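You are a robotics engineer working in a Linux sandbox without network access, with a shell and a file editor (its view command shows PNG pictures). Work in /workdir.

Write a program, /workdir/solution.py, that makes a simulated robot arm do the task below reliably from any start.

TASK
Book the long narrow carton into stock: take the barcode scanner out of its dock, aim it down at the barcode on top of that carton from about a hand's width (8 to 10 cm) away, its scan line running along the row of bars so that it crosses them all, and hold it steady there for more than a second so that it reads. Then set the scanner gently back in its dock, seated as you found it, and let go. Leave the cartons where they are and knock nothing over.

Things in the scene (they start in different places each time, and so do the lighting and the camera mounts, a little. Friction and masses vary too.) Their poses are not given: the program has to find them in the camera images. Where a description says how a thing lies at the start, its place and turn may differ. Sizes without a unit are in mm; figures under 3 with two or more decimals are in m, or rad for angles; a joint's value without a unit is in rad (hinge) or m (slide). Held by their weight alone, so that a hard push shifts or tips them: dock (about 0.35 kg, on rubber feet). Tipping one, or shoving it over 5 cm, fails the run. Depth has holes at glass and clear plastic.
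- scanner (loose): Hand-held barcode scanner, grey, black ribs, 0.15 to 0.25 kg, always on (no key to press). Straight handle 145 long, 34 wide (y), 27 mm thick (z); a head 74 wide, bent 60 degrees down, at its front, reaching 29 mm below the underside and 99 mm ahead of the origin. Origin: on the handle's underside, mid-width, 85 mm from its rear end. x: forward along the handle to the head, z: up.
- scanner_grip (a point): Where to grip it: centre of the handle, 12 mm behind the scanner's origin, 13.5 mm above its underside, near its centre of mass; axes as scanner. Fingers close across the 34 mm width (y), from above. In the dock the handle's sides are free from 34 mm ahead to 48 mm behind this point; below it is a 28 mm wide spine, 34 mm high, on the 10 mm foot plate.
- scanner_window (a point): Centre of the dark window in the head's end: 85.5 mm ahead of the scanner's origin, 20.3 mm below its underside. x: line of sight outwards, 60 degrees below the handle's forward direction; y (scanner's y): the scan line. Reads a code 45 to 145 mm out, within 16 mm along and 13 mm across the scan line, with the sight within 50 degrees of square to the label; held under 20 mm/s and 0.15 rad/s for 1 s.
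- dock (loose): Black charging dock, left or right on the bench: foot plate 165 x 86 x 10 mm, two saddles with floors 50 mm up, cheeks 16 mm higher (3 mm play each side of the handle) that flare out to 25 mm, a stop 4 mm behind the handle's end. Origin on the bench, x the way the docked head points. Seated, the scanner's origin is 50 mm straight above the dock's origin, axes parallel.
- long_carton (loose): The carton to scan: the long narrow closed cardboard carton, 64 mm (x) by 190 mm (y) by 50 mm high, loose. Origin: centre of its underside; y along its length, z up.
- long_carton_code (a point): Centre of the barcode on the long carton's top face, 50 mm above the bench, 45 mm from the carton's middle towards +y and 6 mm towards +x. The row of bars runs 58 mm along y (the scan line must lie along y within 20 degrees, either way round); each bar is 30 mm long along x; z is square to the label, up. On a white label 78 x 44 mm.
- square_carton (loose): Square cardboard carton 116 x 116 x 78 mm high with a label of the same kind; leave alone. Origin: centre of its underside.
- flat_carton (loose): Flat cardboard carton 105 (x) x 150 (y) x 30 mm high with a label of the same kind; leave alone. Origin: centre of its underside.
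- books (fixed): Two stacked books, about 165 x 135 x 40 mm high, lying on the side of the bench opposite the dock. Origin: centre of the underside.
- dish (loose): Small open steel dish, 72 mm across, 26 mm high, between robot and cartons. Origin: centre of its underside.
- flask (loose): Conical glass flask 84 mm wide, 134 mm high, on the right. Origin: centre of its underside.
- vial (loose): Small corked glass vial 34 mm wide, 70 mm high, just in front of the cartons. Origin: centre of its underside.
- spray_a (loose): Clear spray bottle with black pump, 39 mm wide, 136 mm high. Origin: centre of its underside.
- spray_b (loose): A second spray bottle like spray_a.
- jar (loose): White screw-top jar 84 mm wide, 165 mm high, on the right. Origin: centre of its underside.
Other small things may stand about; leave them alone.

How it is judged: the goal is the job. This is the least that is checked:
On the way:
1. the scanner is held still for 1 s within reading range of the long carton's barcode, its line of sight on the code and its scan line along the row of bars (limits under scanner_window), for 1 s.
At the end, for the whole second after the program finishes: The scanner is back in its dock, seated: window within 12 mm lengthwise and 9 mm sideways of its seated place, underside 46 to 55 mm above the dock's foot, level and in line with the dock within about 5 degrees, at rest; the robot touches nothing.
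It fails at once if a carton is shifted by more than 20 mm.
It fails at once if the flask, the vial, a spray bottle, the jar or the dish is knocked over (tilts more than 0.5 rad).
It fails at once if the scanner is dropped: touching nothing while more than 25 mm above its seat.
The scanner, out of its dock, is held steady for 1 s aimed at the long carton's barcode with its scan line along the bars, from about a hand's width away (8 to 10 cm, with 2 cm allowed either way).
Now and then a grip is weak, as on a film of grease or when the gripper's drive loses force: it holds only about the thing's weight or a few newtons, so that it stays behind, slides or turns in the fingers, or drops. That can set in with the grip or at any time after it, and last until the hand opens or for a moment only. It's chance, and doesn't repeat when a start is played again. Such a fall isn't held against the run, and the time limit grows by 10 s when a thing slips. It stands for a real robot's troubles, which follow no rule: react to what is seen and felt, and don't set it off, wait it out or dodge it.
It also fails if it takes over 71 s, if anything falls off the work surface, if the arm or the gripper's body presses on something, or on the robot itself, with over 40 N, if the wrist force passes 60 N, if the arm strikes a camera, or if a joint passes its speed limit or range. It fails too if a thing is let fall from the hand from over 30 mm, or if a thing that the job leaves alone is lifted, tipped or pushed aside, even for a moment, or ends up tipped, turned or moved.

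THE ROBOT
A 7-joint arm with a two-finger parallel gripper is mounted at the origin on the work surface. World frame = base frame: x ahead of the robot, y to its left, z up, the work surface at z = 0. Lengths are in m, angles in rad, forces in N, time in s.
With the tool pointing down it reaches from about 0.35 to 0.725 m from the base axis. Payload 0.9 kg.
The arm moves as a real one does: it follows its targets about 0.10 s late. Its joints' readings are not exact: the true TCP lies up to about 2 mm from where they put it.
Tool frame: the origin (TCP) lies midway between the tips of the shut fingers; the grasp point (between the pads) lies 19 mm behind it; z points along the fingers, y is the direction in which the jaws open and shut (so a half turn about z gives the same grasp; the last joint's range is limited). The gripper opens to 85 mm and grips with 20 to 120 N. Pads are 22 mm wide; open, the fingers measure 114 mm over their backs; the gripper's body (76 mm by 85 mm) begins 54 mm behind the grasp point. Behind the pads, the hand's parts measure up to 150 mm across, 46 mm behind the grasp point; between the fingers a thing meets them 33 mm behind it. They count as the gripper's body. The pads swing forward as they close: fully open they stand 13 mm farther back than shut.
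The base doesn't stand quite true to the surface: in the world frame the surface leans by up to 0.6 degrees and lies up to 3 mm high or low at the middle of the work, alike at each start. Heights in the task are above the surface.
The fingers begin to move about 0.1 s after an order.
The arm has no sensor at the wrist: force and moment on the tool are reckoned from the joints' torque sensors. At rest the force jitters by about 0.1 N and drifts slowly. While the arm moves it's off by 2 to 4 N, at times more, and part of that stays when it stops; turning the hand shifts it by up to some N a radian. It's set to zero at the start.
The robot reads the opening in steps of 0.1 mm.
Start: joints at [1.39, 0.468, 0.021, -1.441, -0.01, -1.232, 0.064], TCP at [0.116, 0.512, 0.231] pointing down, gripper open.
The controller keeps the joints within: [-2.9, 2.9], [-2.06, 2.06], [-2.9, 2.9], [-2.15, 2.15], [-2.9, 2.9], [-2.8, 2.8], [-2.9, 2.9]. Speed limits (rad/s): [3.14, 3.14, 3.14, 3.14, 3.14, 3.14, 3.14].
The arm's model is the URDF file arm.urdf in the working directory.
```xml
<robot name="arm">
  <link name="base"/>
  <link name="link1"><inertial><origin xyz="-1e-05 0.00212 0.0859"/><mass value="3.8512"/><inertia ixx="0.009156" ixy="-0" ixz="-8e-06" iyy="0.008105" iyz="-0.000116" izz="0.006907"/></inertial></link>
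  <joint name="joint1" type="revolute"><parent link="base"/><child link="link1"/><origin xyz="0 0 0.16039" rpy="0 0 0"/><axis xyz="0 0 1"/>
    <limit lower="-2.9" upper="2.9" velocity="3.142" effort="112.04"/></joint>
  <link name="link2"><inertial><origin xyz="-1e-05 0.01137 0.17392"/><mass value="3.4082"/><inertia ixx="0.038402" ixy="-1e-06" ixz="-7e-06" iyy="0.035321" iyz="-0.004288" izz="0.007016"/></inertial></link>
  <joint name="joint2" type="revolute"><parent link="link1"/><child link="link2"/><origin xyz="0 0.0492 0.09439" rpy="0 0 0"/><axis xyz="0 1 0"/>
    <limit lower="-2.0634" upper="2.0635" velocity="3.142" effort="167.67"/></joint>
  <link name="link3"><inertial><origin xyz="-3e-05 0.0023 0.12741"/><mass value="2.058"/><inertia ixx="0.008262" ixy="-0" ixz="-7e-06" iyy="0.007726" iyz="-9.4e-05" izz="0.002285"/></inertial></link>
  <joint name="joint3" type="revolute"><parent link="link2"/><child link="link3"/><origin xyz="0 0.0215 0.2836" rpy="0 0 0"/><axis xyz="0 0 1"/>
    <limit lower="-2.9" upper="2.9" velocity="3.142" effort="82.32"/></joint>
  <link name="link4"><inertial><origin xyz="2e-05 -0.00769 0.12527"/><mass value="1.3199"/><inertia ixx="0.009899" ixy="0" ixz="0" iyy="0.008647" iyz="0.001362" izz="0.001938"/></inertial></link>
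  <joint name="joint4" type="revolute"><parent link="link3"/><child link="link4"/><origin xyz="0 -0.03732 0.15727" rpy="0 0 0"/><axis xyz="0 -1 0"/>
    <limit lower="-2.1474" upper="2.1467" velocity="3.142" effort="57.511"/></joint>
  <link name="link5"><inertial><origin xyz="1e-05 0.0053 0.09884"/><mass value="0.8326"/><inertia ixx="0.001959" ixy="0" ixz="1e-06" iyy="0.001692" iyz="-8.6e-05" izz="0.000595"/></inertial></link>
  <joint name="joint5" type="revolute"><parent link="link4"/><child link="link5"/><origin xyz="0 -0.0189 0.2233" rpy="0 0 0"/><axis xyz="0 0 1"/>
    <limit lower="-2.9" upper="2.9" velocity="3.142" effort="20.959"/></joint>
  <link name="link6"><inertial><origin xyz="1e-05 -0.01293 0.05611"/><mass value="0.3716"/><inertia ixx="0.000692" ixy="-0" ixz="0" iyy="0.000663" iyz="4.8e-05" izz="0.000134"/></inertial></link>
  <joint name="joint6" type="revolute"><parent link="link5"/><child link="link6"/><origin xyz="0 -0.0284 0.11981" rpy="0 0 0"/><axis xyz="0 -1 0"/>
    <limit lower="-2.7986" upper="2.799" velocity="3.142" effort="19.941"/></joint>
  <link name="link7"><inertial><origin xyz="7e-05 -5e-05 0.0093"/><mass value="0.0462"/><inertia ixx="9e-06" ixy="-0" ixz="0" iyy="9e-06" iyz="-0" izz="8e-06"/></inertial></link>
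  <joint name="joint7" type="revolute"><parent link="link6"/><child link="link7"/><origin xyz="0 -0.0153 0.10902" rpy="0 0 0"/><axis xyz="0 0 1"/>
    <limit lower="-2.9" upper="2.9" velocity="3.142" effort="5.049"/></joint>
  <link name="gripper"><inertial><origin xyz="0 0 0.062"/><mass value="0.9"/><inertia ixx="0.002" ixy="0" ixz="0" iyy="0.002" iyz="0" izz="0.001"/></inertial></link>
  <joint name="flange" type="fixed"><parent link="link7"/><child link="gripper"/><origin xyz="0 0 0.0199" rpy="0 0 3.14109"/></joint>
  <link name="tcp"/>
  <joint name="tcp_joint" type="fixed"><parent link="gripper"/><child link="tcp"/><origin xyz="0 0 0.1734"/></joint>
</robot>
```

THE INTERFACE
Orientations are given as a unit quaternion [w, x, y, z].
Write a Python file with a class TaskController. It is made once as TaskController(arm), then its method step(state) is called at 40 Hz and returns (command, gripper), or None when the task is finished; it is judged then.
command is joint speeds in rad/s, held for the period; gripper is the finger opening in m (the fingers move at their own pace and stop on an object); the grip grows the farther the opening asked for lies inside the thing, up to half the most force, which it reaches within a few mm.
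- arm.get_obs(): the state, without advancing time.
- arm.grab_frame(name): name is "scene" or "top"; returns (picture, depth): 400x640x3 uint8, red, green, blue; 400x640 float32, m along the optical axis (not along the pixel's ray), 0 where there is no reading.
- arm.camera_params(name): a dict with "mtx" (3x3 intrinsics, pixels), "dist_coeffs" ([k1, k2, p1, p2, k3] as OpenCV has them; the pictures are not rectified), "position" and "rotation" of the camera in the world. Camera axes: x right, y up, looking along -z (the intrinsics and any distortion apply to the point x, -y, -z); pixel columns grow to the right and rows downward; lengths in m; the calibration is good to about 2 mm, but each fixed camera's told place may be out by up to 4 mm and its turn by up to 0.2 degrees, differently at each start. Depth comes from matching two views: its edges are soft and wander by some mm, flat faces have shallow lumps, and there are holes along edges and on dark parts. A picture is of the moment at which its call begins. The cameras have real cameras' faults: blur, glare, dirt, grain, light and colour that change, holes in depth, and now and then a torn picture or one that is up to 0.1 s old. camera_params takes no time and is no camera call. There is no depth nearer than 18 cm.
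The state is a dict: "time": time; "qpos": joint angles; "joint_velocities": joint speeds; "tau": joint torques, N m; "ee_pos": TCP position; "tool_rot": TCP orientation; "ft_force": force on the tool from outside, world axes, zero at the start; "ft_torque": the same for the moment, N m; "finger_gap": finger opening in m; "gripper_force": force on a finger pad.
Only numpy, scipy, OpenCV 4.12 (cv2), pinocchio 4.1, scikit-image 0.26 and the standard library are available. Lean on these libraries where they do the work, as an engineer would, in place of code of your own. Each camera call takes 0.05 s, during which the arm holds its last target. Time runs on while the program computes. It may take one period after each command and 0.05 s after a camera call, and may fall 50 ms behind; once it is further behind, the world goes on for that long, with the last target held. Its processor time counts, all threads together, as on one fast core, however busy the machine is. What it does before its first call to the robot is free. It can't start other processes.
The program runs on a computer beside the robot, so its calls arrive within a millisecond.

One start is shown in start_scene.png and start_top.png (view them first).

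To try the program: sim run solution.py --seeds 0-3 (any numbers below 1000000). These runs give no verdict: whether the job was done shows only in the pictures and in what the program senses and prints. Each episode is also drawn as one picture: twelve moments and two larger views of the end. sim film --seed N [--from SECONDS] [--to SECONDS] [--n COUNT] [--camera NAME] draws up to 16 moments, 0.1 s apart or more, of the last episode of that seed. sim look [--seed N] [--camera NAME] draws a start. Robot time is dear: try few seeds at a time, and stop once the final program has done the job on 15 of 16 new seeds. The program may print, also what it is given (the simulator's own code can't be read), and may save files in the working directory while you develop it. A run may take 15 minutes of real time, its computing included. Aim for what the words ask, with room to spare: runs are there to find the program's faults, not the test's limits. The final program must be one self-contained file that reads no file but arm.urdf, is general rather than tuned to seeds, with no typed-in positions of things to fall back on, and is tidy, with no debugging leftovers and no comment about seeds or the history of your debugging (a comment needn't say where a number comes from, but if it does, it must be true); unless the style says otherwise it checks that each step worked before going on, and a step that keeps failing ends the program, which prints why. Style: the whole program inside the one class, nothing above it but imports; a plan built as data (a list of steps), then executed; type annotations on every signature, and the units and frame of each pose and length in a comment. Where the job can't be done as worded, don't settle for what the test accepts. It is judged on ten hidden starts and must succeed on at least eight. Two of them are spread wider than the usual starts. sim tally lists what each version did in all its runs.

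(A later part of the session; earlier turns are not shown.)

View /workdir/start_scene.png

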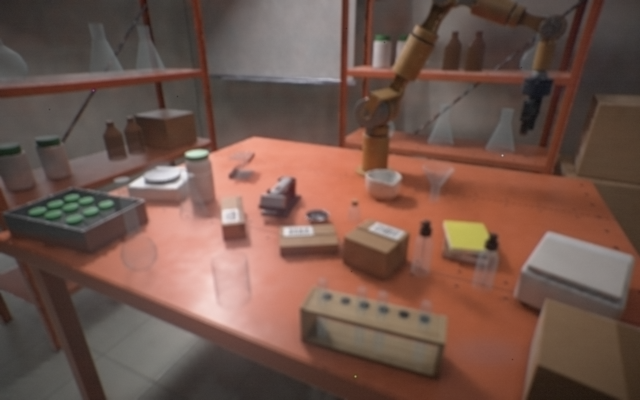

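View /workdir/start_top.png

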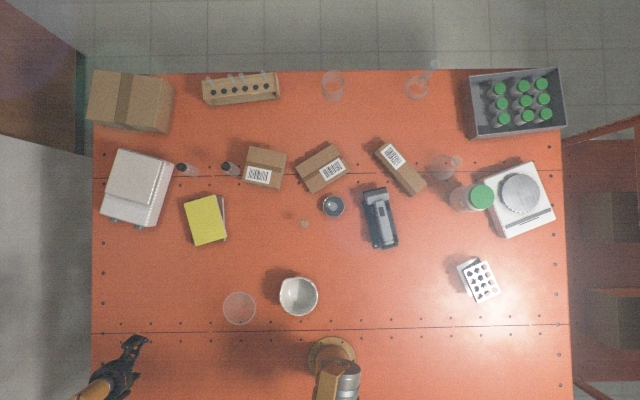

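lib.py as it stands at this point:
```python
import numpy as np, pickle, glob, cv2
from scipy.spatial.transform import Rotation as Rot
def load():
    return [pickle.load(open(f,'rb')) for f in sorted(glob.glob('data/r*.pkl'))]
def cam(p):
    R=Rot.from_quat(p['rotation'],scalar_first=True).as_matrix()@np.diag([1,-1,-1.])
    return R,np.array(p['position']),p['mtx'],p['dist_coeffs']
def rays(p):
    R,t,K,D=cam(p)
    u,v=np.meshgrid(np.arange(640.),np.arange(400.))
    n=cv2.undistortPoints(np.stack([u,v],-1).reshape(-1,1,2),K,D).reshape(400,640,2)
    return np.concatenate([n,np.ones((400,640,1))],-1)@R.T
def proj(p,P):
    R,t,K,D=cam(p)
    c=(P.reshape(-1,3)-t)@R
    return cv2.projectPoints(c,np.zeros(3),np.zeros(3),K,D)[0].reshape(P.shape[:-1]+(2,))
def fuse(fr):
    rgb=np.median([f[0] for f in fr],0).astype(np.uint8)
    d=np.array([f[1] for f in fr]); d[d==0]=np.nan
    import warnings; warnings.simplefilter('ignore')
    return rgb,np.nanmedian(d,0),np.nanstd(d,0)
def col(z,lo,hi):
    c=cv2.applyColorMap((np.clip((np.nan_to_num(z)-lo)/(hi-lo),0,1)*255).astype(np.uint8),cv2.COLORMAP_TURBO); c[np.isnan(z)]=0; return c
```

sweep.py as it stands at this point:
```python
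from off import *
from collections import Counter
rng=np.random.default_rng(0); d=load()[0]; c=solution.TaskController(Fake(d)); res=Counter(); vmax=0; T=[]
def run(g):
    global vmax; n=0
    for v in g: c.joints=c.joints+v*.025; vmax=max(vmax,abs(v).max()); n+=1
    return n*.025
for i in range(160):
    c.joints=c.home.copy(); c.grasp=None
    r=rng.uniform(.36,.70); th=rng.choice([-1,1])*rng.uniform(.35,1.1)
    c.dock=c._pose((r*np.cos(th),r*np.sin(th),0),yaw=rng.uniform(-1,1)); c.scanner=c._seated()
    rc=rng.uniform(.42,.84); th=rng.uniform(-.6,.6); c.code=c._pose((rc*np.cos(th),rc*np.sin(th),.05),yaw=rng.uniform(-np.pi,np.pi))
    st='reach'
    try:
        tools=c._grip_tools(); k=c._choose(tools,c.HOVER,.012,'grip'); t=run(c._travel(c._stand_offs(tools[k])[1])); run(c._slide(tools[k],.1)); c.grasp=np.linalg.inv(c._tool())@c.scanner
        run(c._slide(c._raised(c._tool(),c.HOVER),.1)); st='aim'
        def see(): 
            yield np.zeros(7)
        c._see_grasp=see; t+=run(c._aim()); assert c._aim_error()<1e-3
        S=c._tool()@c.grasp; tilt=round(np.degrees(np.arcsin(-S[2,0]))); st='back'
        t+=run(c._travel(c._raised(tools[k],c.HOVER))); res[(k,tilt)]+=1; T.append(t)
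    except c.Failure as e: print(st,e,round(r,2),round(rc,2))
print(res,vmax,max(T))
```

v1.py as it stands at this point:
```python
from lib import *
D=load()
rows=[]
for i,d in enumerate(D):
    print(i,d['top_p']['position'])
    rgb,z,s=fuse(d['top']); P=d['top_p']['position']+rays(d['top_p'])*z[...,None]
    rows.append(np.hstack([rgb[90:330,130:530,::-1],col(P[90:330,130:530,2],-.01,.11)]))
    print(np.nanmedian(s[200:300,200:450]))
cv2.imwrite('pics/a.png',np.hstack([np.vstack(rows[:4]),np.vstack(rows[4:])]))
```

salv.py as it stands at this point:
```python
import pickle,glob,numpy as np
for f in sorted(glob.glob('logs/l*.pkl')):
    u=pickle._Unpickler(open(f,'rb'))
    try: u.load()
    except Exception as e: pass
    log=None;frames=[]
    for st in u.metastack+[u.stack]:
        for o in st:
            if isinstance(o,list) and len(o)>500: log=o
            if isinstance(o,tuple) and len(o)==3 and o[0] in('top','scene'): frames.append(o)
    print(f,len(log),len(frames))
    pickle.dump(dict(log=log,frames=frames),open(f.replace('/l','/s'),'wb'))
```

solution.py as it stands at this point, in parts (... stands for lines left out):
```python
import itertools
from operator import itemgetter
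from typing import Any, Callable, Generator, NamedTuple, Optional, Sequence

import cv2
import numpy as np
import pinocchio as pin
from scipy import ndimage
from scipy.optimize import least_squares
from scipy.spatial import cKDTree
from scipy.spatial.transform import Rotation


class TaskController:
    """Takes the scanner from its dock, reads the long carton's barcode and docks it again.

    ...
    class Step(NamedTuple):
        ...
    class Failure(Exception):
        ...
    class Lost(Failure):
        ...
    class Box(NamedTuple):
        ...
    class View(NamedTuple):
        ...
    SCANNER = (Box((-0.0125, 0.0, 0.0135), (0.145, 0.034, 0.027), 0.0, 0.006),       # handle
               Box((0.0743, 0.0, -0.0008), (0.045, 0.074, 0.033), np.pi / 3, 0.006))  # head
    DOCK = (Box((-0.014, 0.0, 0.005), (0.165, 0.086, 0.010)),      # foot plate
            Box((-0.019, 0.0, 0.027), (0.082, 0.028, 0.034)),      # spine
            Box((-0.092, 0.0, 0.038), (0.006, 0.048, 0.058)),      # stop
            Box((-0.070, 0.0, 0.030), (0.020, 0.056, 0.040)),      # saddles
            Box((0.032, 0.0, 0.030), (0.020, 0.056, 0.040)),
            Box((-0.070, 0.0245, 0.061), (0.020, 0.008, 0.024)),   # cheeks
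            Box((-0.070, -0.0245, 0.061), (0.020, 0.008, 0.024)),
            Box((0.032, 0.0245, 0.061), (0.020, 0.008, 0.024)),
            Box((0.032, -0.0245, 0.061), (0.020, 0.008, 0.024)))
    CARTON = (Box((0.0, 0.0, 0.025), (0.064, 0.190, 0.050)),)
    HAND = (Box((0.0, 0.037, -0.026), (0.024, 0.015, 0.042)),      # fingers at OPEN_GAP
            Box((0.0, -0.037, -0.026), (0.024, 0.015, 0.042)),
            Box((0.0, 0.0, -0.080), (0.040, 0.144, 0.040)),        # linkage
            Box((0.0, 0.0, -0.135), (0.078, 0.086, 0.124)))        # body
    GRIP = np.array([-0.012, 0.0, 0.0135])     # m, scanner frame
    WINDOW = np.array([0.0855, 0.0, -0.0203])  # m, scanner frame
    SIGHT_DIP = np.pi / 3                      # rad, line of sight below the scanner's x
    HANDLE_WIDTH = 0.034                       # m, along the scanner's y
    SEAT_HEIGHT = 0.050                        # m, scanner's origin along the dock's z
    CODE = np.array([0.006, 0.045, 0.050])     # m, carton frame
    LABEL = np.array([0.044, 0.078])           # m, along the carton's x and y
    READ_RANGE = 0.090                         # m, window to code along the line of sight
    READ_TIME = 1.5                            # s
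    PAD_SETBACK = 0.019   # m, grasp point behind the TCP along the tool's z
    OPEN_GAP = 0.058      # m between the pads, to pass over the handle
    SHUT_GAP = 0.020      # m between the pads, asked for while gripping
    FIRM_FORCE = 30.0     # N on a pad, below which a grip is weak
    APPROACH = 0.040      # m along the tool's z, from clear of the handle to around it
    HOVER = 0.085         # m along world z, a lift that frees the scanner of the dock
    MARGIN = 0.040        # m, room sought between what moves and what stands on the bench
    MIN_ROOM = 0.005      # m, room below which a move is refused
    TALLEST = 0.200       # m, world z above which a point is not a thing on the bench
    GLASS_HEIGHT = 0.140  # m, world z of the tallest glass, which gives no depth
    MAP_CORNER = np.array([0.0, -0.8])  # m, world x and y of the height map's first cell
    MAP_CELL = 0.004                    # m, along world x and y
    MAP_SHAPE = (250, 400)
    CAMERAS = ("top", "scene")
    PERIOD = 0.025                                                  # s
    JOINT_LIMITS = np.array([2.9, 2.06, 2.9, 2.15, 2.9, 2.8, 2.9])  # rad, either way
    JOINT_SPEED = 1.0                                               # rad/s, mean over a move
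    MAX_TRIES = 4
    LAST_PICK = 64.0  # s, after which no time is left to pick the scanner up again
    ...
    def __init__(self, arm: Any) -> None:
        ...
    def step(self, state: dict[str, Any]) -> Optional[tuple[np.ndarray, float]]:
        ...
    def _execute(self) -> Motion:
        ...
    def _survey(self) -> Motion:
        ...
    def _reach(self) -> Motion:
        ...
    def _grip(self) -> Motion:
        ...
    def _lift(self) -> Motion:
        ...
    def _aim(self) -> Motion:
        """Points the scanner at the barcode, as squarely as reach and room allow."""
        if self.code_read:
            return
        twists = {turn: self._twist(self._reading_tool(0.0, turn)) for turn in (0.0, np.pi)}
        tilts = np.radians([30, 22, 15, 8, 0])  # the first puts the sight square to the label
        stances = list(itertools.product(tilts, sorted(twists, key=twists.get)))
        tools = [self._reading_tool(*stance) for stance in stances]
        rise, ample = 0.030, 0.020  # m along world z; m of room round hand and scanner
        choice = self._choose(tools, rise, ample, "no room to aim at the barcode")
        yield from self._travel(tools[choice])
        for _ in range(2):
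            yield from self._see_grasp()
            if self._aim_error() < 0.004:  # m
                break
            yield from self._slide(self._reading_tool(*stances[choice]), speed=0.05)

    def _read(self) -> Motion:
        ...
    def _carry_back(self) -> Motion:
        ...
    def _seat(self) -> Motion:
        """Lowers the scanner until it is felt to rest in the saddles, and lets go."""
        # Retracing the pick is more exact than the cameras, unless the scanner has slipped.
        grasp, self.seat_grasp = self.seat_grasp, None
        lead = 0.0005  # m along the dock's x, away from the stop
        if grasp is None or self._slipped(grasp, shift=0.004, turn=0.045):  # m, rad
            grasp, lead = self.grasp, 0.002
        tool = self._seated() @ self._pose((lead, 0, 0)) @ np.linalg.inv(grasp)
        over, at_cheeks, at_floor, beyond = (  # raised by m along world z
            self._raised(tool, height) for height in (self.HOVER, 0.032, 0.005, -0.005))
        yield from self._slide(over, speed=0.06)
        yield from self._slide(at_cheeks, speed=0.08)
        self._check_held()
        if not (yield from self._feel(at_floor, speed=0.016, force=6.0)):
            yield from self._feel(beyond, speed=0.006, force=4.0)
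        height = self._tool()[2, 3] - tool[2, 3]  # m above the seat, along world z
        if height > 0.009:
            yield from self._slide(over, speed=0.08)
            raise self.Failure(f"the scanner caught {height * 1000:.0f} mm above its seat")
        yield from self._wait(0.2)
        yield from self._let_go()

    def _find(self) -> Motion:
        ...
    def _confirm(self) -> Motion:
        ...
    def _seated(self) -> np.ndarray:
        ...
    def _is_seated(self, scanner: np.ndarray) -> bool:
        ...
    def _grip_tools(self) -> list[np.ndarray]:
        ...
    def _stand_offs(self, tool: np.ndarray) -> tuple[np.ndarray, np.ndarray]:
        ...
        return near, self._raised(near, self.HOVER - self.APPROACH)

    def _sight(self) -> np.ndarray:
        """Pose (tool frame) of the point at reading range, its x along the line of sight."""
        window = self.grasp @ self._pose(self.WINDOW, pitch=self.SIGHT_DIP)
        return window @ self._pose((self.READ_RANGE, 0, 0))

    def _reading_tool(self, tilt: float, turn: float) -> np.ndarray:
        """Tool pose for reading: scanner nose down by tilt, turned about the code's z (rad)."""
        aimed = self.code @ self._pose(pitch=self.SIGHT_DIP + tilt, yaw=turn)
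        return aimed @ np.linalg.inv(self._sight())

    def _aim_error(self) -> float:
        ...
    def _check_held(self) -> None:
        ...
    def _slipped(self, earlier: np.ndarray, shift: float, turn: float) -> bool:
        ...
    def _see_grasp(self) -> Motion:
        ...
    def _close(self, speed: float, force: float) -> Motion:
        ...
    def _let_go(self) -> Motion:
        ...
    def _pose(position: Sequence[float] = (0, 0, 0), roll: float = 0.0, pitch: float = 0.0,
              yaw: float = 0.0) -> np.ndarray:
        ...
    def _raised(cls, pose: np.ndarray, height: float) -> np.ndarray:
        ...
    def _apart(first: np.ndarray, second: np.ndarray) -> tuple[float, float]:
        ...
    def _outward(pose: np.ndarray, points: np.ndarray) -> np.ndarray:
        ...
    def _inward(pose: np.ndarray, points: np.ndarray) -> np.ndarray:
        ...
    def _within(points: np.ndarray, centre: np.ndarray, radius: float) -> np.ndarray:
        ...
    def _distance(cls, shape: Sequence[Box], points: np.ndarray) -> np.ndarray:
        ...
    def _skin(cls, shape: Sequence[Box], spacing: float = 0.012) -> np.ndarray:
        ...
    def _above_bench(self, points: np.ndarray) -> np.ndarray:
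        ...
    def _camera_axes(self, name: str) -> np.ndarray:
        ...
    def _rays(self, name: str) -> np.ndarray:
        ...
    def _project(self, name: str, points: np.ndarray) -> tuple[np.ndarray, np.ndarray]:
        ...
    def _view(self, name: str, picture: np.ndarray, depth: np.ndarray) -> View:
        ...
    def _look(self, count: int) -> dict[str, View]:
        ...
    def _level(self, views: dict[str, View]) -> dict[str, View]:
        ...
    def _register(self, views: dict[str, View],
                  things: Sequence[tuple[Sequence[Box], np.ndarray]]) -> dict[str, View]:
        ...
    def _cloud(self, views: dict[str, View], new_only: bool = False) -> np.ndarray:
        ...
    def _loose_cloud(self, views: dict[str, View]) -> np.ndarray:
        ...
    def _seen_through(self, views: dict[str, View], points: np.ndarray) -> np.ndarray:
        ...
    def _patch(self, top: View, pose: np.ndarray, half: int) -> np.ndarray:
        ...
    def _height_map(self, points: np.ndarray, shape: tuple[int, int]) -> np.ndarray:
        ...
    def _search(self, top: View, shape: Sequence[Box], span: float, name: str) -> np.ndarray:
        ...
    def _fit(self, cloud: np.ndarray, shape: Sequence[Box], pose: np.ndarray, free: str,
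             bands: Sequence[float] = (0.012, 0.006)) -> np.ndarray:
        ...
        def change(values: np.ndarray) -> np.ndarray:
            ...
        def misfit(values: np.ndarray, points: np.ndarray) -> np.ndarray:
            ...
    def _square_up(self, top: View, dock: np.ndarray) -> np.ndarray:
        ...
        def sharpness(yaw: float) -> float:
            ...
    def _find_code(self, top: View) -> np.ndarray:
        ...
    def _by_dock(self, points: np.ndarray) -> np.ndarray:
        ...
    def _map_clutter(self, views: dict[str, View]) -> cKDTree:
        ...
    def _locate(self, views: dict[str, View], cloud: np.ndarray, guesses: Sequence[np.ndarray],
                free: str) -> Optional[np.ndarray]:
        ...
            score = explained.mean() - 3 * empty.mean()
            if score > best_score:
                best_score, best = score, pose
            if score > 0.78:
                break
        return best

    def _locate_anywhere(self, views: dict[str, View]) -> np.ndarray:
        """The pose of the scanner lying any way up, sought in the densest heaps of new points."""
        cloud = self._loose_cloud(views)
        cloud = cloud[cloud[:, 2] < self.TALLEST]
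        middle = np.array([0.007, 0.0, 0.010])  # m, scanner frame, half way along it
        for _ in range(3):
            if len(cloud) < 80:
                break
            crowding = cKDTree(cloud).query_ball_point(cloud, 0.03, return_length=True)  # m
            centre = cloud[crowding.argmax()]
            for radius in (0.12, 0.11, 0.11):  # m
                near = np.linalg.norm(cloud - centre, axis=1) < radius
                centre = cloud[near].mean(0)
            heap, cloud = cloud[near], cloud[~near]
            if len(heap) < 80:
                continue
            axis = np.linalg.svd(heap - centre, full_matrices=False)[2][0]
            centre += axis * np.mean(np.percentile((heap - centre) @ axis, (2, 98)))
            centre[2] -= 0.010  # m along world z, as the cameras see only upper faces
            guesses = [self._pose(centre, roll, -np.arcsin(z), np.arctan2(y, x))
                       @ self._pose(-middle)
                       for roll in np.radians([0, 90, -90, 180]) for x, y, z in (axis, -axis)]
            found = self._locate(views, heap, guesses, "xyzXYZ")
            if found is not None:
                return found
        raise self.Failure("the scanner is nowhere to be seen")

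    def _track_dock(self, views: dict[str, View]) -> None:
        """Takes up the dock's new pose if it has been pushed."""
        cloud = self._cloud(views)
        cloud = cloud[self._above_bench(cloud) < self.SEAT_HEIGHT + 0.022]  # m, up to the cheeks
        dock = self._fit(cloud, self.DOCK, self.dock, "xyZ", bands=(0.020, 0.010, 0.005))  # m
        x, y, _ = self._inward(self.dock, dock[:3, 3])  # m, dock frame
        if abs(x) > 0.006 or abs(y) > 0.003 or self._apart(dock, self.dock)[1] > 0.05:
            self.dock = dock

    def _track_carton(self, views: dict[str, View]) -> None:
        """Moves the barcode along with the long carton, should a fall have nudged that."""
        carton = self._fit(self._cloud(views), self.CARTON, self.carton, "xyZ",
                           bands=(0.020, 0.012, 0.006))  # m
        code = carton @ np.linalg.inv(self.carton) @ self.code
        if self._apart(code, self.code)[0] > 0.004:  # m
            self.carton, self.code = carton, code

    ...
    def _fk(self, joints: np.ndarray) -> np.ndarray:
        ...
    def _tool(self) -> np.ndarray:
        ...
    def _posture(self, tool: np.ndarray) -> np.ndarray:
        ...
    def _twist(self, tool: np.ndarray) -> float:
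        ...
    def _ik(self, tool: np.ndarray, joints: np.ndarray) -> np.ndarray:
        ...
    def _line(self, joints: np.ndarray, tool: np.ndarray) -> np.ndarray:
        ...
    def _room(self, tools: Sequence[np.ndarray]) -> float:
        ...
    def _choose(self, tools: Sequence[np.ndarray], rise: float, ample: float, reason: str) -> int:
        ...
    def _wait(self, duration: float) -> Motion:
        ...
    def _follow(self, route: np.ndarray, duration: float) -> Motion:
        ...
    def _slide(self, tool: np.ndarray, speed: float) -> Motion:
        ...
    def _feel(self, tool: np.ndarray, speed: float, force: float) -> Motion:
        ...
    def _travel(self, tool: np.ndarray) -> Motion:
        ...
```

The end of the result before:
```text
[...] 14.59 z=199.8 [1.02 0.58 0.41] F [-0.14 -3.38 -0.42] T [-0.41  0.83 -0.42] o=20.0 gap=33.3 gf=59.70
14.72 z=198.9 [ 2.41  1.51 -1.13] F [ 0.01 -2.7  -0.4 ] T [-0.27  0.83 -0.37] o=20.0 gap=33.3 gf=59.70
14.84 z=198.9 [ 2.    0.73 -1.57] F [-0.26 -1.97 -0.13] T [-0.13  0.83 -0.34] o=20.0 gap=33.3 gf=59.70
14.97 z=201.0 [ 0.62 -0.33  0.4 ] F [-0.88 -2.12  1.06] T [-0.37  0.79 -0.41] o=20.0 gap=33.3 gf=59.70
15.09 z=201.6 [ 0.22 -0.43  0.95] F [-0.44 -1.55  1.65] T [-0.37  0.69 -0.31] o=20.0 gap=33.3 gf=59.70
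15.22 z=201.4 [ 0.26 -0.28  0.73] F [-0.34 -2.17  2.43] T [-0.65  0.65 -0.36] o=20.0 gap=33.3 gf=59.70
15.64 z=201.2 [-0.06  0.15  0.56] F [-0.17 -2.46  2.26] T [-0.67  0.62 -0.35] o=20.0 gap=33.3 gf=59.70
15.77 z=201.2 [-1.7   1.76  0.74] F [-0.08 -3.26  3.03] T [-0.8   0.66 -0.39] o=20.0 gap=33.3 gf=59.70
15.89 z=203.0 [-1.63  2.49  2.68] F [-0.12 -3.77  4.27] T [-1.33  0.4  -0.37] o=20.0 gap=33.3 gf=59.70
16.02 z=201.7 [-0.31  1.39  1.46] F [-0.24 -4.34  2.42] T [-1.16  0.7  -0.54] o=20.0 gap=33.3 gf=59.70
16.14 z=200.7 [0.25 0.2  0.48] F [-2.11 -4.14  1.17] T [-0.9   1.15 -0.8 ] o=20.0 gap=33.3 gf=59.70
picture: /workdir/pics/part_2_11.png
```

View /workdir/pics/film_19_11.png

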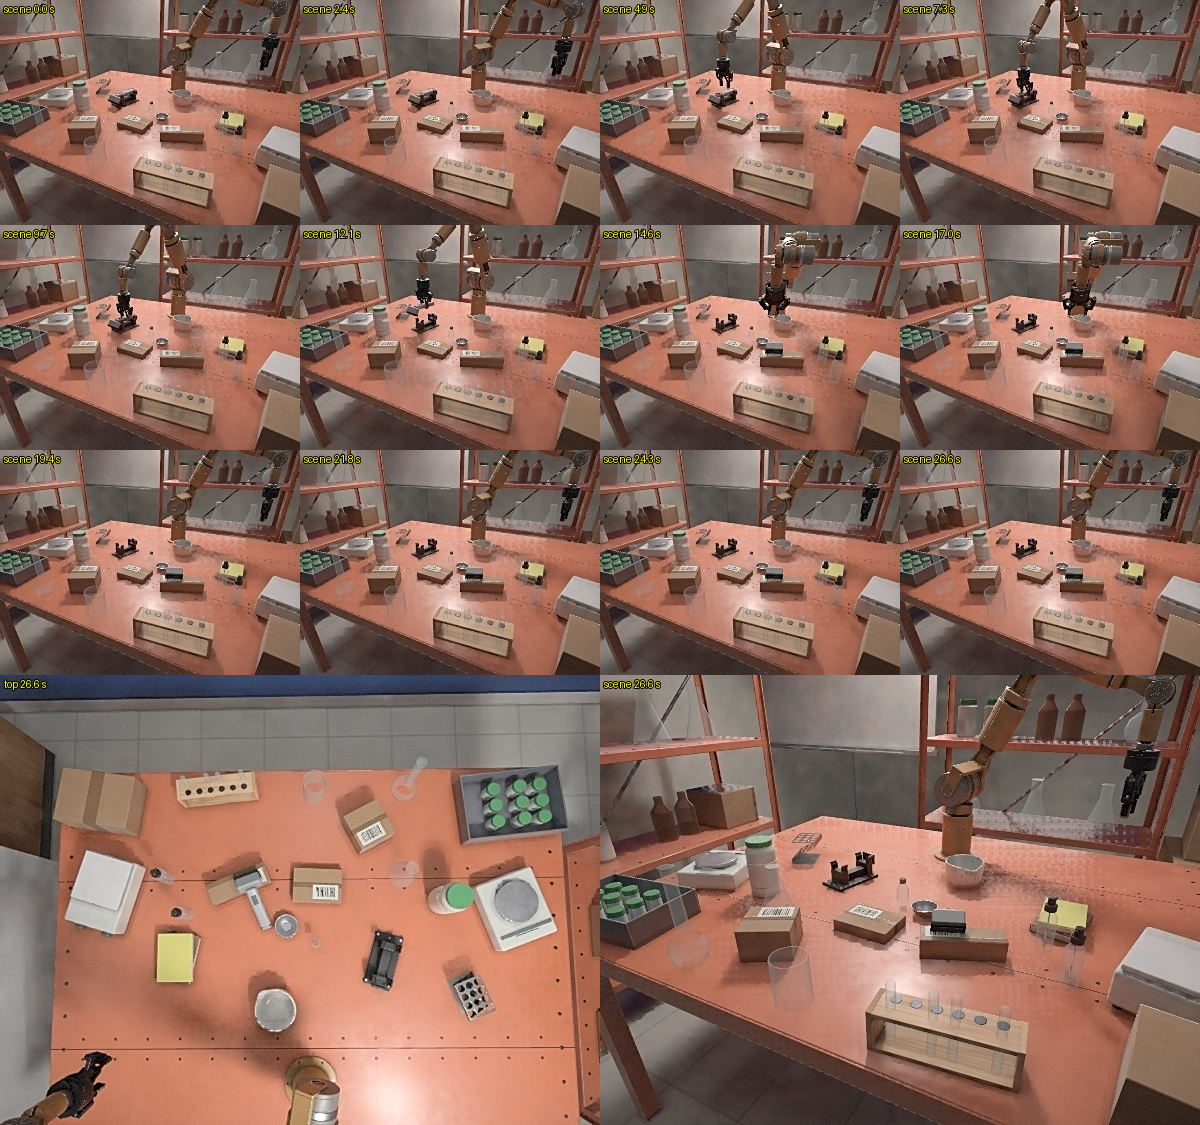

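```bash
cd /workdir; cat > rp.py <<'E'
from lib import *
import solution,sys
np.set_printoptions(precision=1,suppress=True,linewidth=200)
class A:
    def __init__(s,L): s.L=L
    def get_obs(s): return s.L['log'][0][0]
    def camera_params(s,n): return s.L['lenses'][n]
def replay(fn):
    L=pickle.load(open(fn,'rb')); c=solution.TaskController(A(L))
    def views(i): return {n:c._view(n,p,np.where(d>0,d/1e4,np.nan).astype(np.float32)) for n,(p,d) in L['frames'][i][4].items()}
    c._look=lambda k:views(0)
    for _ in c._survey(): pass
    return L,c,views
E
cat > dbg.py <<'E'
from rp import *
L,c,views=replay('logs/l1799214685399005532.pkl')
i=3; c.joints=L['frames'][i][1]; v=views(i)
P=c._loose_cloud(v); P=P[P[:,2]<.2]; print(len(P))
of=c._fit
def f(cloud,shape,pose,free,bands=(.012,.006)):
    p=of(cloud,shape,pose,free,bands); ex=(abs(c._distance(shape,c._inward(p,cloud)))<.005).mean(); th=[c._seen_through({n:v[n]},c._outward(p,c.scanner_skin)).mean().round(3) for n in v]
    print(len(cloud),pose[:3,3]*1000,np.degrees(solution.pin.rpy.matrixToRpy(pose[:3,:3])),'->',p[:3,3]*1000,np.degrees(solution.pin.rpy.matrixToRpy(p[:3,:3])),round(ex,2),th); return p
c._fit=f; F=c._locate_anywhere(v)
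ims=[]
for n in v:
    im=cv2.resize(v[n].picture[...,::-1],None,fx=3,fy=3); 
    for u in c._project(n,P)[0]*3+1: cv2.circle(im,tuple(u.astype(int)),1,(0,255,0),-1)
    u=(c._project(n,F[None,:3,3])[0][0]*3).astype(int); ims.append(im[u[1]-250:u[1]+250,u[0]-350:u[0]+350])
cv2.imwrite('pics/a.png',np.hstack(ims))
E
python dbg.py
cat > dbg2.py <<'E'
from rp import *
for fn in sorted(glob.glob('logs/l*.pkl')):
    L=pickle.load(open(fn,'rb')); g0=None; out=''
    for t,n,m in L['marks']:
        if n=='lift': g0=m['grasp']; out+='\n  '
        if n in('aim','read','seat') and m['grasp'] is not None:
            E=np.linalg.inv(g0)@m['grasp']; G=solution.TaskController.GRIP
            out+=f"{n}: {(E[:3,:3]@G+E[:3,3]-G)*1000} {np.degrees(np.arcsin(-E[2,0])):.1f}".ljust(34)
    print(fn[-10:],out)
E
python dbg2.py
```

View /workdir/pics/a.png

```text
1376
555 [573.1 169.2  53.6] [   0.    11.1 -160.6] -> [585.8 174.5  61.7] [   3.1   20.5 -167.9] 0.48 [np.float64(0.397), np.float64(0.18)]
555 [560.2 164.6  50.9] [  0.  -11.1  19.4] -> [565.9 173.7  58.7] [-1.6 -8.7 15.1] 0.53 [np.float64(0.417), np.float64(0.3)]
555 [574.6 159.1  63.4] [  90.    11.1 -160.6] -> [574.6 162.7  86.4] [-179.4   13.6 -150.6] 0.46 [np.float64(0.59), np.float64(0.46)]
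555 [555.  173.4  60.7] [ 90.  -11.1  19.4] -> [564.6 171.   53.2] [ 35.  -28.2  18.1] 0.62 [np.float64(0.283), np.float64(0.19)]
555 [568.  178.   63.4] [ -90.    11.1 -160.6] -> [584.  175.4  61.1] [  -3.8   19.8 -169.2] 0.47 [np.float64(0.393), np.float64(0.197)]
555 [561.7 154.5  60.7] [-90.  -11.1  19.4] -> [569.  165.9  54.4] [-25.2 -29.5  18.6] 0.62 [np.float64(0.317), np.float64(0.207)]
555 [569.5 167.9  73.2] [ 180.    11.1 -160.6] -> [571.2 172.8  87. ] [ 169.6   10.9 -171.8] 0.46 [np.float64(0.583), np.float64(0.493)]
555 [556.5 163.3  70.5] [180.  -11.1  19.4] -> [558.4 173.3  86.6] [176.9 -11.4  14.3] 0.59 [np.float64(0.53), np.float64(0.32)]
163 [472.9 117.1   4.9] [   0.     9.  -115.1] -> [483.7 123.2   7.7] [  20.7   10.5 -116.5] 0.79 [np.float64(0.197), np.float64(0.07)]
163 [467.  104.6   2.7] [-0.  -9.  64.9] -> [478.9 116.9   4.4] [-18.  -13.8  61.4] 0.79 [np.float64(0.207), np.float64(0.05)]
163 [481.3 111.4  14.7] [  90.     9.  -115.1] -> [491.2 135.1  10. ] [  44.4   15.  -132.6] 0.79 [np.float64(0.193), np.float64(0.04)]
163 [457.3 107.4  12.6] [90.  -9.  64.9] -> [453.9 114.5  11.9] [ 96.7 -14.4  62.6] 0.75 [np.float64(0.243), np.float64(0.17)]
163 [463.2 119.9  14.7] [ -90.     9.  -115.1] -> [457.1 113.7   7.4] [ -75.6   13.7 -120. ] 0.75 [np.float64(0.177), np.float64(0.077)]
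163 [475.4  98.9  12.6] [-90.   -9.   64.9] -> [468.   96.    0.1] [-49.2 -12.6  60.7] 0.8 [np.float64(0.053), np.float64(0.01)]
163 [471.6 114.3  24.6] [ 180.     9.  -115.1] -> [459.9  99.6  24.9] [-161.9   13.7 -118.7] 0.76 [np.float64(0.233), np.float64(0.137)]
163 [465.7 101.7  22.4] [180.   -9.   64.9] -> [462.9 104.5  26.3] [162.6 -13.7  61.7] 0.75 [np.float64(0.28), np.float64(0.17)]
729499.pkl 
  aim: [-0.5 -2.  -0.2] -0.0        read: [1.9 0.4 1.1] 0.5           seat: [-0.4 -0.9 -0.3] -0.2       
468431.pkl 
  aim: [-0.2  1.6  0.2] -0.5        read: [ 2.5 -0.2  1.4] -0.5       seat: [0.2 0.6 0.1] -0.7          
555471.pkl 
  aim: [ 0.2  1.6 -0.6] -0.6        read: [ 5.5 -4.1 -0.6] -0.6       seat: [ 0.   2.1 -1.1] -1.1       
183657.pkl 
  aim: [ 0.3 -0.   0.8] -0.6        read: [ 4.9 -1.2 -4.1] 3.3        seat: [ 3.  -1.7 -2.4] 4.0        
605768.pkl 
  aim: [-0.  -1.6 -0.4] -1.0        
  aim: [-0.5 -0.1 -7.8] -3.8        read: [ 1.  -0.9  0.2] -1.2       seat: [-1.4 -1.6 -2.5] -2.2       
196438.pkl 
  aim: [-0.8  0.6 -1. ] -0.4        
  aim: [-0.7 -0.3 -0.3] -0.6        read: [ 4.  -0.   0.4] -0.7       seat: [ 2.8  4.4 -0.3] -0.1       
689999.pkl 
  
  aim: [-0.1 -1.1 -0.3] 0.2         read: [ 1.9 -3.9  0.5] -1.2       seat: [-0.  -1.8 -0.1] -0.1       
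005532.pkl 
  aim: [-0.2 -1.6 -1. ] -0.4        
709457.pkl 
  aim: [-1.2 -1.1 -0.8] -0.4        read: [4.8 4.9 1.5] -0.0          seat: [-1.6 -0.8 -1.1] -1.0
```

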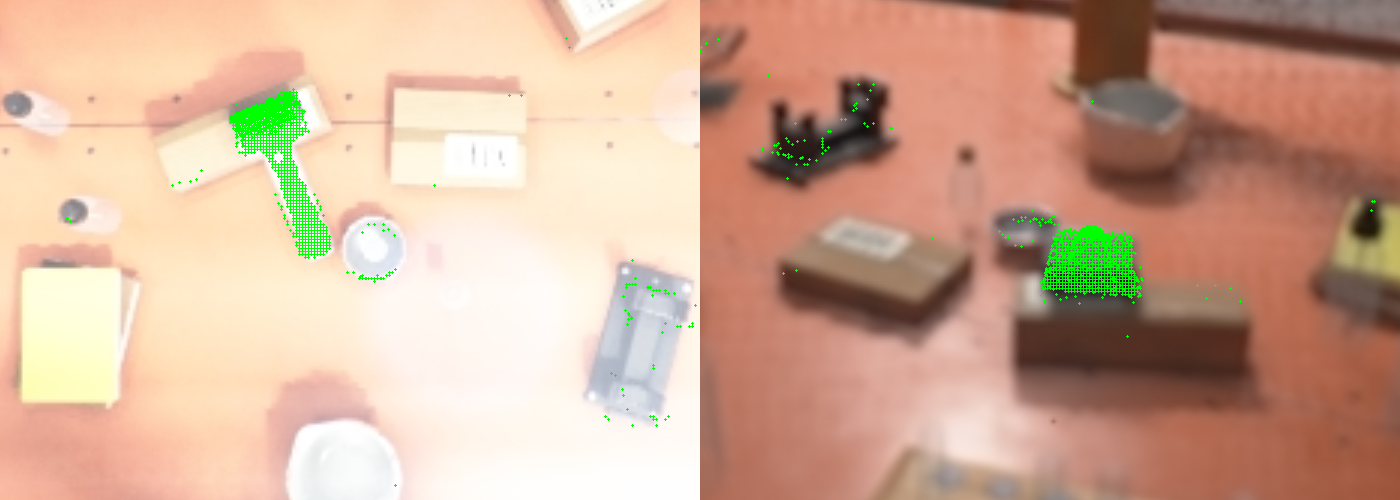

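```bash
cd /workdir; python - <<'E'
exec(open('ed.py').read())
between('    def _locate_anywhere','    def _track_dock','''    def _locate_anywhere(self, views: dict[str, View]) -> np.ndarray:
        """The pose of the scanner lying any way up, sought in the largest heaps of new points."""
        spacing, link = 0.004, 0.012            # m: points thinned to; nearest in one heap
        middle = np.array([0.007, 0.0, 0.020])  # m, scanner frame, half way along its back
        cloud = self._loose_cloud(views)
        cloud = cloud[cloud[:, 2] < self.TALLEST]
        cloud = cloud[np.unique(np.rint(cloud / spacing), axis=0, return_index=True)[1]]
        tree = cKDTree(cloud)
        _, labels = connected_components(tree.sparse_distance_matrix(tree, link), directed=False)
        for label in np.argsort(-np.bincount(labels))[:3]:
            heap = cloud[labels == label]
            if len(heap) < 150:
                break
            centre = heap.mean(0)
            axis = np.linalg.svd(heap - centre, full_matrices=False)[2][0]
            centre += axis * np.mean(np.percentile((heap - centre) @ axis, (2, 98)))
            guesses = [self._pose(centre, roll, -np.arcsin(z), np.arctan2(y, x))
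                       @ self._pose((shift, 0, 0) - middle)
                       for shift in (0.0, 0.03, -0.03)  # m, along the scanner's x
                       for roll in np.radians([0, 90, -90, 180]) for x, y, z in (axis, -axis)]
            found = self._locate(views, heap, guesses, "xyzXYZ")
            if found is not None:
                return found
        raise self.Failure("the scanner is nowhere to be seen")

''')
rep("from scipy.spatial import cKDTree","from scipy.sparse.csgraph import connected_components\nfrom scipy.spatial import cKDTree")
rep("(self.HOVER, 0.032, 0.005, -0.005)","(self.HOVER, 0.042, 0.005, -0.005)")
rep("over, at_cheeks, at_floor, beyond","over, near, at_floor, beyond")
rep('''        yield from self._slide(at_cheeks, speed=0.08)
        self._check_held()
''','''        for speeds in self._slide(near, speed=0.06):
            self._check_held()
            yield speeds
''')
rep('''        twists = {turn: self._twist(self._reading_tool(0.0, turn)) for turn in (0.0, np.pi)}
        tilts = np.radians([30, 22, 15, 8, 0])  # the first puts the sight square to the label
        stances = list(itertools.product(tilts, sorted(twists, key=twists.get)))
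''','''        twists = {turn: self._twist(self._reading_tool(0.0, 0.0, turn)) for turn in (0.0, np.pi)}
        leans = np.radians([0, 12, -12])        # leaning sideways stretches the arm's reach
        tilts = np.radians([30, 22, 15, 8, 0])  # the first puts the sight square to the label
        stances = list(itertools.product(leans, tilts, sorted(twists, key=twists.get)))
''')
between('    def _reading_tool','        return aimed @','''    def _reading_tool(self, lean: float, tilt: float, turn: float) -> np.ndarray:
        """Tool pose for reading.

        The scanner is nose down by tilt, leans sideways by lean and is turned about the code's z
        by turn (rad).
        """
        aimed = self.code @ self._pose(lean, yaw=turn) @ self._pose(pitch=self.SIGHT_DIP + tilt)
''')
rep("self._pose(lean, yaw=turn) @ self._pose(pitch=self.SIGHT_DIP + tilt)\n","self._pose(roll=lean, yaw=turn)\n        aimed = aimed @ self._pose(pitch=self.SIGHT_DIP + tilt)\n")
save()
E
cat > dbg.py <<'E'
from rp import *
import time
for fn in ('logs/l1799214685399005532.pkl','logs/l1799214160338605768.pkl','logs/l1799214161214196438.pkl'):
    L,c,views=replay(fn); of=c._fit
    for i,fr in enumerate(L['frames']):
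        if i==0 or abs(fr[1]-c.home).max()>.05: continue
        c.joints=fr[1]; v=views(i); n=[0]
        def f(*a,**k): n[0]+=1; return of(*a,**k)
        c._fit=f; t=time.process_time(); F=c._locate_anywhere(v); k=c.code.copy(); c._track_carton(v)
        print(i,n,round(time.process_time()-t,2),F[:3,3]*1000,np.degrees(solution.pin.rpy.matrixToRpy(F[:3,:3])),(c.code-k)[:3,3]*1000)
# no scanner anywhere
c.backdrop={n:v[n].depth for n in v}
try: c._locate_anywhere(v)
except c.Failure as e: print(e)
c._loose_cloud=lambda v:np.zeros((0,3))
try: c._locate_anywhere(v)
except c.Failure as e: print(e)
E
OMP_NUM_THREADS=1 python dbg.py; OMP_NUM_THREADS=1 python sweep.py
```

```text
3 [25] 0.76 [539.5 161.   38.4] [ -0.8 -29.4  19.2] [0. 0. 0.]
4 [2] 0.08 [539.9 160.1  38.1] [ -0.7 -29.7  19.3] [ 1.8 -3.8  0. ]
5 [25] 0.84 [540.1 159.4  37.9] [ -0.  -29.8  19.2] [0. 0. 0.]
6 [12] 0.51 [539.5 160.   38.5] [ -1.  -29.3  19.2] [0. 0. 0.]
7 [2] 0.1 [539.8 159.9  38.1] [  0.3 -29.4  18.5] [-1.8  4.1  0. ]
8 [2] 0.09 [540.  160.1  37.9] [ -0.9 -30.1  19.8] [0. 0. 0.]
9 [25] 0.92 [539.5 160.6  38.3] [ -1.6 -29.5  19.3] [0. 0. 0.]
3 [25] 0.79 [ 485.  -184.8   38.4] [  2.2 -15.9  -4.1] [0. 0. 0.]
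3 [2] 0.07 [589.9 103.7  38.7] [  1.5 -28.3 -65.4] [0. 0. 0.]
the scanner is nowhere to be seen
the scanner is nowhere to be seen
aim no room to aim at the barcode 0.47 0.84
Counter({(0, 30): 119, (4, 30): 15, (0, 0): 9, (0, 29): 5, (0, 22): 3, (0, 8): 3, (4, 29): 2, (0, 15): 1, (9, 22): 1, (12, 30): 1}) 1.5475302801255664 11.925
```

```bash
cd /workdir; python - <<'E'
exec(open('ed.py').read())
rep("if self._apart(code, self.code)[0] > 0.004:","if self._apart(code, self.code)[0] > 0.006:")
save()
E
cat > dbg3.py <<'E'
from rp import *
rng=np.random.default_rng(1); errs=[]
for fn in sorted(glob.glob('logs/l*.pkl')):
    L,c,views=replay(fn)
    for i,fr in enumerate(L['frames']):
        if fr[2] is None: continue
        c.state=fr[0]; c.joints=fr[1]; v=views(i); c._look=lambda k:v; c.grasp=fr[2]
        for _ in c._see_grasp(): pass
        ref=c.grasp
        for k in range(2):
            d=(rng.uniform(-.03,.03),0,rng.uniform(-.015,.015)); p=rng.uniform(-.9,.9)*(1 if k else .2)
            c.grasp=ref@c._pose(c.GRIP+d,pitch=p)@c._pose(-c.GRIP)
            try:
                for _ in c._see_grasp(): pass
                e=c._outward(c.grasp,c.GRIP)-c._outward(ref,c.GRIP); a=np.degrees(c._apart(ref,c.grasp)[1]); errs.append(np.r_[abs(e)*1000,a])
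                if max(abs(e))>.005 or a>3: print(fn[-10:],i,np.array(d)*1000,round(p,2),e*1000,a)
            except c.Failure as e: print(fn[-10:],i,e)
print(len(errs),np.percentile(errs,[50,90,100],axis=0))
E
OMP_NUM_THREADS=1 python dbg3.py
```

```bash
cd /workdir; mk(){ (cat solution.py wrap.txt inj.txt; echo "FAULT=$2") > $1; }; mk devB.py "('aim',1.5,0.075,0.036)"; mk devC.py "('seat',0.5,0.4,0.040)"; sim run devB.py --seeds 11;  sim run devC.py --seeds 12
```

```text
689999.pkl 5 [6.3 0.  9.2] 0.23 [-0.4 -6.4 -0.2] 0.027838003403592593
689999.pkl 7 [-6.7  0.   8.7] 0.19 [  3.3   0.4 -15.1] 10.141280982287224
80 [[ 0.   0.   0.   0. ]
 [ 0.   0.   0.   0. ]
 [ 3.3  6.4 15.1 10.1]]
```

```text
seed 11: ran (45.33 s, 0.93 s of it while the program computed)
  peaks (forces smoothed over 0.04 s; joint_speed as a share of its limit): {'wrist_N': 8.89, 'joint_speed': 0.42}
  printed:
      choice 0 0.017 [ 0.364 -0.229  0.046]
      touch 1.8  touch 2.4  touch 1.1  slip [-0.6  1.4  1.2] 0.6
      choice 0 0.04 [0.542 0.145 0.203]
    INJECT at 13.925
    14.7 s: 'aim' failed: the scanner slipped out of the fingers
      seated [ 48.6 422.7 -13.4] [ -0.1 -29.7  34.9]
      seated [ 48.6 422.7 -13.4] [ -0.1 -29.7  34.9]
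    19.2 s: 'confirm' failed: the scanner is not seated in its dock
      choice 4 0.035 [0.529 0.156 0.026]
      touch 4.3  touch 1.4  seated [ 48.6 422.7 -13.4] [ -0.1 -29.7  34.9]
      choice 2 0.04 [0.521 0.132 0.194]
      aim [-0.8  0.5  3. ]  aim [-1.5  6.3  4.5]  slip [ 0.6  5.8 -1. ] 0.9
      felt True 3.2  seated [ 2.  -1.1 -0.5] [-0.5  0.2 -0.1]
      seated [ 2.  -1.1 -0.5] [-0.5  0.2 -0.1]
    Done: the scanner was held on the barcode and is seated in its dock again.
    survey@0.0 reach@0.0 grip@6.7 lift@10.6 aim@12.4 find@14.7 confirm@18.5 reach@19.2 grip@23.6 lift@26.7 aim@28.5 read@31.3 carry back@33.4 seat@35.8 find@41.9 confirm@43.7 end@44.0 logs/l1799214974471492614.pkl
seed 11 drawn, picture: /workdir/pics/film_21_11.png
1 run
seed 12: ran (26.92 s, 1.2 s of it while the program computed)
  peaks (forces smoothed over 0.04 s; joint_speed as a share of its limit): {'wrist_N': 2.53, 'joint_speed': 0.38}
  printed:
      choice 0 0.017 [0.47  0.291 0.041]
      touch 2.6  touch 0.7  slip [-1.1  0.5  0.8] 0.6
      choice 0 0.04 [ 0.623 -0.123  0.199]
      aim [-1.7  1.3 -7.1]  aim [0.3 1.1 0.9]  aim [0.4 1.6 0.9]  slip [ 0.4  0.5 -0.6] 0.2
      slip [-0.8  0.2  0.1] 0.5
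    INJECT at 21.775
    22.4 s: 'seat' failed: the scanner slipped out of the fingers
      seated [ 3.5  2.6 -0.3] [-0.8 -1.1  0.2]
      seated [ 3.5  2.6 -0.3] [-0.8 -1.1  0.2]
    Done: the scanner was held on the barcode and is seated in its dock again.
    survey@0.1 reach@0.1 grip@5.8 lift@8.7 aim@10.5 read@15.4 carry back@17.5 seat@21.2 find@22.4 confirm@25.3 end@25.6 logs/l1799215025843022513.pkl
seed 12 drawn, picture: /workdir/pics/film_22_12.png
1 run
```

```bash
cd /workdir; cat > dbg4.py <<'E'
from rp import *
from scipy import ndimage
def mk(c,it):
    def cl(views,new_only=False):
        parts=[]
        for name,view in views.items():
            keep=np.hypot(*np.gradient(view.depth))<.014
            if new_only and it: keep=ndimage.binary_erosion(keep,np.ones((3,3)) if it==2 else None)
            keep&=c._above_bench(view.points)>.006
            if new_only: keep&=~(view.depth>c.backdrop[name]-.008)
            parts.append(view.points[keep])
        return np.vstack(parts)
    return cl
for fn in sorted(glob.glob('logs/l*.pkl')):
    L,c,views=replay(fn); print(fn[-10:])
    for i,fr in enumerate(L['frames']):
        if fr[2] is None: continue
        g0=[m['grasp'] for t,n,m in L['marks'] if n=='lift' and t<fr[0]['time']][-1]
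        c.state=fr[0]; c.joints=fr[1]; v=views(i); c._look=lambda k:v; out=''
        for it in range(3):
            c._cloud=mk(c,it); c.grasp=g0; n=[]; ol=type(c)._locate
            c._locate=lambda vv,cloud,*a:(n.append(len(cloud)),ol(c,vv,cloud,*a))[1]
            for _ in c._see_grasp(): pass
            E=np.linalg.inv(g0)@c.grasp; G=c.GRIP
            out+=f"{(E[:3,:3]@G+E[:3,3]-G)*1000} {np.degrees(np.arcsin(-E[2,0])):.1f} n={n[0]}".ljust(36)
        print('  ',i,'dock' if np.linalg.norm((c._tool()-fr[3])[:2,3])<.04 else 'away',out)
E
OMP_NUM_THREADS=1 python dbg4.py
```

```text
729499.pkl
   1 dock [-0.5 -1.9 -0.2] -0.0 n=896         [-0.5 -3.2 -0.3] -0.1 n=692         [-0.4 -3.6  0.1] 0.0 n=619          
   2 away [1.8 0.4 1.1] 0.5 n=672             [0.9 0.4 1.7] -0.1 n=519            [0.9 0.3 1.7] -0.2 n=454            
   3 away [1.9 0.3 1.2] 0.0 n=679             [1.8 0.3 1.5] -0.1 n=523            [1.8 0.2 1.6] -0.1 n=467            
   4 dock [-0.4 -1.3 -0.8] -0.5 n=901         [-0.5 -2.3 -0.2] -0.2 n=700         [-0.4 -3.  -0.3] -0.3 n=632         
468431.pkl
   1 dock [-0.1  3.3  0.3] -0.5 n=1168        [ 0.3 -2.1 -0.1] -0.6 n=934         [ 0.3 -2.4  0.2] -0.5 n=844         
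   2 away [ 1.8 -0.5  1.4] -0.1 n=848         [ 1.8 -0.3  1.7] -0.1 n=686         [ 1.9 -0.2  1.5] -0.1 n=620         
   3 away [ 1.8 -0.1  1.2] -0.5 n=834         [ 1.8 -0.2  1.3] -0.4 n=669         [ 1.6 -0.   1.5] -0.4 n=604         
   4 dock [ 0.3 -0.   0.1] -0.8 n=1163        [-0.1 -2.   0.2] -1.0 n=933         [-0.3 -1.7  0.1] -1.2 n=842         
555471.pkl
   1 dock [ 0.2  1.7 -0.6] -0.5 n=621         [ 0.   2.1 -2.2] -1.7 n=468         [ 0.1  2.1 -2.7] -2.0 n=410         
   2 away [ 5.8 -3.6 -1. ] -0.3 n=654         [ 5.5 -3.7 -0.8] -0.3 n=506         [ 5.5 -3.7 -0.8] -0.3 n=465         
   3 away [ 5.3 -4.  -0.7] -0.5 n=652         [ 5.3 -4.1 -0.5] -0.6 n=508         [ 5.3 -4.  -0.5] -0.6 n=464         
   4 away [ 5.5 -3.6 -0.8] -0.7 n=675         [ 5.5 -3.8 -0.9] -0.5 n=524         [ 5.5 -3.8 -0.9] -0.5 n=480         
   5 dock [ 0.   2.1 -1.1] -1.2 n=587         [ 0.   2.3 -2.1] -1.9 n=438         [ 0.1  2.1 -2.2] -1.9 n=381         
183657.pkl
   1 dock [ 0.2 -0.6  1. ] -0.6 n=674         [ 0.3 -0.2  0.7] -0.6 n=493         [ 0.4 -0.2  0.6] -0.7 n=435         
   2 away [ 5.2 -1.2 -2.7] 3.6 n=937          [ 5.  -1.2 -2.7] 3.2 n=749          [ 4.8 -1.3 -2.8] 2.8 n=673          
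   3 away [ 4.9 -1.2 -4. ] 3.3 n=936          [ 4.6 -1.2 -4.2] 2.9 n=719          [ 4.8 -1.  -4. ] 3.0 n=637          
   4 away [ 4.9 -1.2 -4.3] 3.3 n=931          [ 5.  -1.1 -4. ] 3.3 n=711          [ 5.  -1.  -3.7] 3.4 n=633          
   5 dock [ 3.4 -1.8 -2.3] 4.1 n=746          [ 3.  -2.  -2.5] 3.7 n=553          [ 2.9 -2.1 -2.5] 3.6 n=485          
605768.pkl
   1 dock [ 0.  -1.6 -0.4] -1.0 n=662         [-0.  -2.2 -0.1] -0.9 n=497         [-0.1 -2.5  0. ] -0.9 n=445         
   4 away [-0.5 -0.1 -7.8] -3.8 n=348         [-0.4 -0.1 -8.8] -4.3 n=267         [-0.4 -0.2 -9.5] -4.6 n=241         
   5 away [ 0.9 -0.9  0.2] -1.2 n=638         [ 1.  -0.9  0.3] -1.0 n=506         [ 1.1 -0.9  0.6] -1.1 n=448         
   6 away [ 1.5 -0.9 -0.2] -0.7 n=631         [ 1.3 -0.7  0.1] -0.7 n=506         [ 1.5 -0.6  0.1] -0.7 n=444         
   7 away [-1.4 -1.5 -2.5] -2.2 n=330         [-1.4 -1.1 -4.4] -3.1 n=232         [-1.4 -1.4 -4.3] -3.1 n=199         
196438.pkl
   1 dock [-0.8  0.6 -1. ] -0.4 n=1068        [-0.9 -1.  -0.8] -0.6 n=842         [-0.9 -0.1 -0.9] -0.6 n=762         
   4 away [-0.8 -0.2 -0.3] -0.7 n=879         [-1.  -0.  -0.4] -0.9 n=689         [-1.  -0.2 -0.1] -0.7 n=612         
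   5 away [ 3.5 -0.2  0.2] -0.8 n=715         [ 3.  -0.   0.6] -0.8 n=568         [ 3.  -0.1  0.8] -0.7 n=502         
   6 away [ 3.9 -0.   0.4] -0.7 n=711         [ 3.7 -0.   0.8] -0.6 n=564         [ 3.7 -0.1  1.1] -0.4 n=492         
   7 away [3.8 0.2 0.7] -1.0 n=703            [3.7 0.2 1. ] -0.8 n=553            [3.7 0.2 1.3] -0.7 n=482            
   8 dock [ 2.9  3.3 -0.3] -0.1 n=785         [3.1 4.3 0. ] 0.1 n=610             [ 2.7  4.6 -0. ] -0.2 n=564         
689999.pkl
   3 dock [-0.1 -1.1 -0.3] 0.2 n=625          [-0.  -1.4 -0.3] 0.0 n=462          [ 0.  -1.4 -0.3] -0.0 n=400         
   4 away [ 1.6 -4.1  1.2] -0.9 n=896         [ 1.7 -4.9  1.3] -0.8 n=741         [1.4 3.8 1.1] -1.0 n=695            
   5 away [1.9 2.5 0.6] -1.1 n=888            [2.  4.2 1.1] -0.9 n=731            [ 1.8 -4.3  0.9] -1.1 n=691         
   6 away [ 1.9 -3.8  0.9] -1.0 n=896         [ 1.8 -3.8  1.2] -0.8 n=739         [ 1.9 -4.2  1.1] -0.9 n=698         
   7 dock [-0.  -1.8 -0. ] -0.1 n=595         [-0.  -2.3 -0.1] -0.2 n=423         [-0.  -2.5 -0.3] -0.2 n=369         
005532.pkl
   1 dock [-0.2 -1.6 -1. ] -0.4 n=653         [-0.2 -1.8 -1.1] -0.7 n=483         [-0.1 -2.  -0.9] -0.6 n=430         
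709457.pkl
   1 dock [-1.2 -0.8 -0.7] -0.4 n=1137        [-1.3 -1.6 -1.1] -0.8 n=902         [-1.5 -1.9 -0.6] -0.6 n=814         
   2 away [5.3 4.9 1.3] -0.3 n=800            [4.9 5.9 1.3] -0.5 n=640            [4.8 6.5 1.6] -0.4 n=581            
   3 away [5.1 4.7 1.3] 0.0 n=790             [4.7 6.2 1.7] -0.1 n=628            [4.7 6.1 1.8] -0.0 n=566            
   4 away [5.  4.6 0.8] -0.4 n=819            [ 4.9 -1.7  0.9] -0.2 n=657         [ 4.7 -0.8  0.9] -0.2 n=599         
   5 dock [-1.6 -0.6 -1. ] -1.1 n=1125        [-1.6 -1.2 -0.9] -1.0 n=896         [-1.8 -1.4 -0.9] -1.1 n=808         
492614.pkl
   1 dock [-0.6 -1.4 -1.2] -0.6 n=646         [-0.9 -1.9 -1. ] -0.7 n=471         [-0.9 -2.  -0.8] -0.7 n=414         
   4 away [-0.1 -1.8 -1.6] 3.4 n=913          [-0.  -1.2 -1.9] 3.0 n=729          [ 0.1  0.4 -2.1] 3.0 n=676          
   5 away [-1.1 -2.4 -2. ] 4.0 n=750          [-1.2 -2.  -1.7] 4.1 n=603          [-1.5 -1.3 -1.4] 3.9 n=558          
   6 away [-0.5 -8.1 -1.2] 4.6 n=758          [-0.9 -1.2 -1. ] 4.4 n=610          [-1.  -1.5 -0.9] 4.3 n=570          
   7 dock [ 1.9 -7.1 -2.2] 4.1 n=289          [ 2.  -7.1 -2.6] 3.8 n=210          [ 2.2 -7.1 -2.8] 4.0 n=183          
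022513.pkl
   1 dock [-1.1 -0.7 -0.8] -0.7 n=1138        [-1.3 -1.3 -0.6] -0.7 n=900         [-1.4 -1.5 -0.8] -0.9 n=807         
   2 away [5.9 5.4 1.5] -0.6 n=810            [5.6 6.2 1.7] -0.7 n=645            [ 5.5 -0.2  1.6] -0.6 n=589         
   3 away [ 4.7 -2.9  1.1] -0.7 n=786         [ 4.7 -2.8  1.3] -0.6 n=625         [ 4.7 -1.7  1.3] -0.6 n=566         
   4 away [ 5.1 -3.4  1.7] -0.5 n=780         [4.9 5.4 1.8] -0.7 n=618            [ 5.  -3.2  1.8] -0.5 n=562         
   5 dock [-0.7 -0.4 -0.1] -0.6 n=1120        [-1.  -1.1  0. ] -0.7 n=895         [-1.  -1.2  0.2] -0.6 n=805
```

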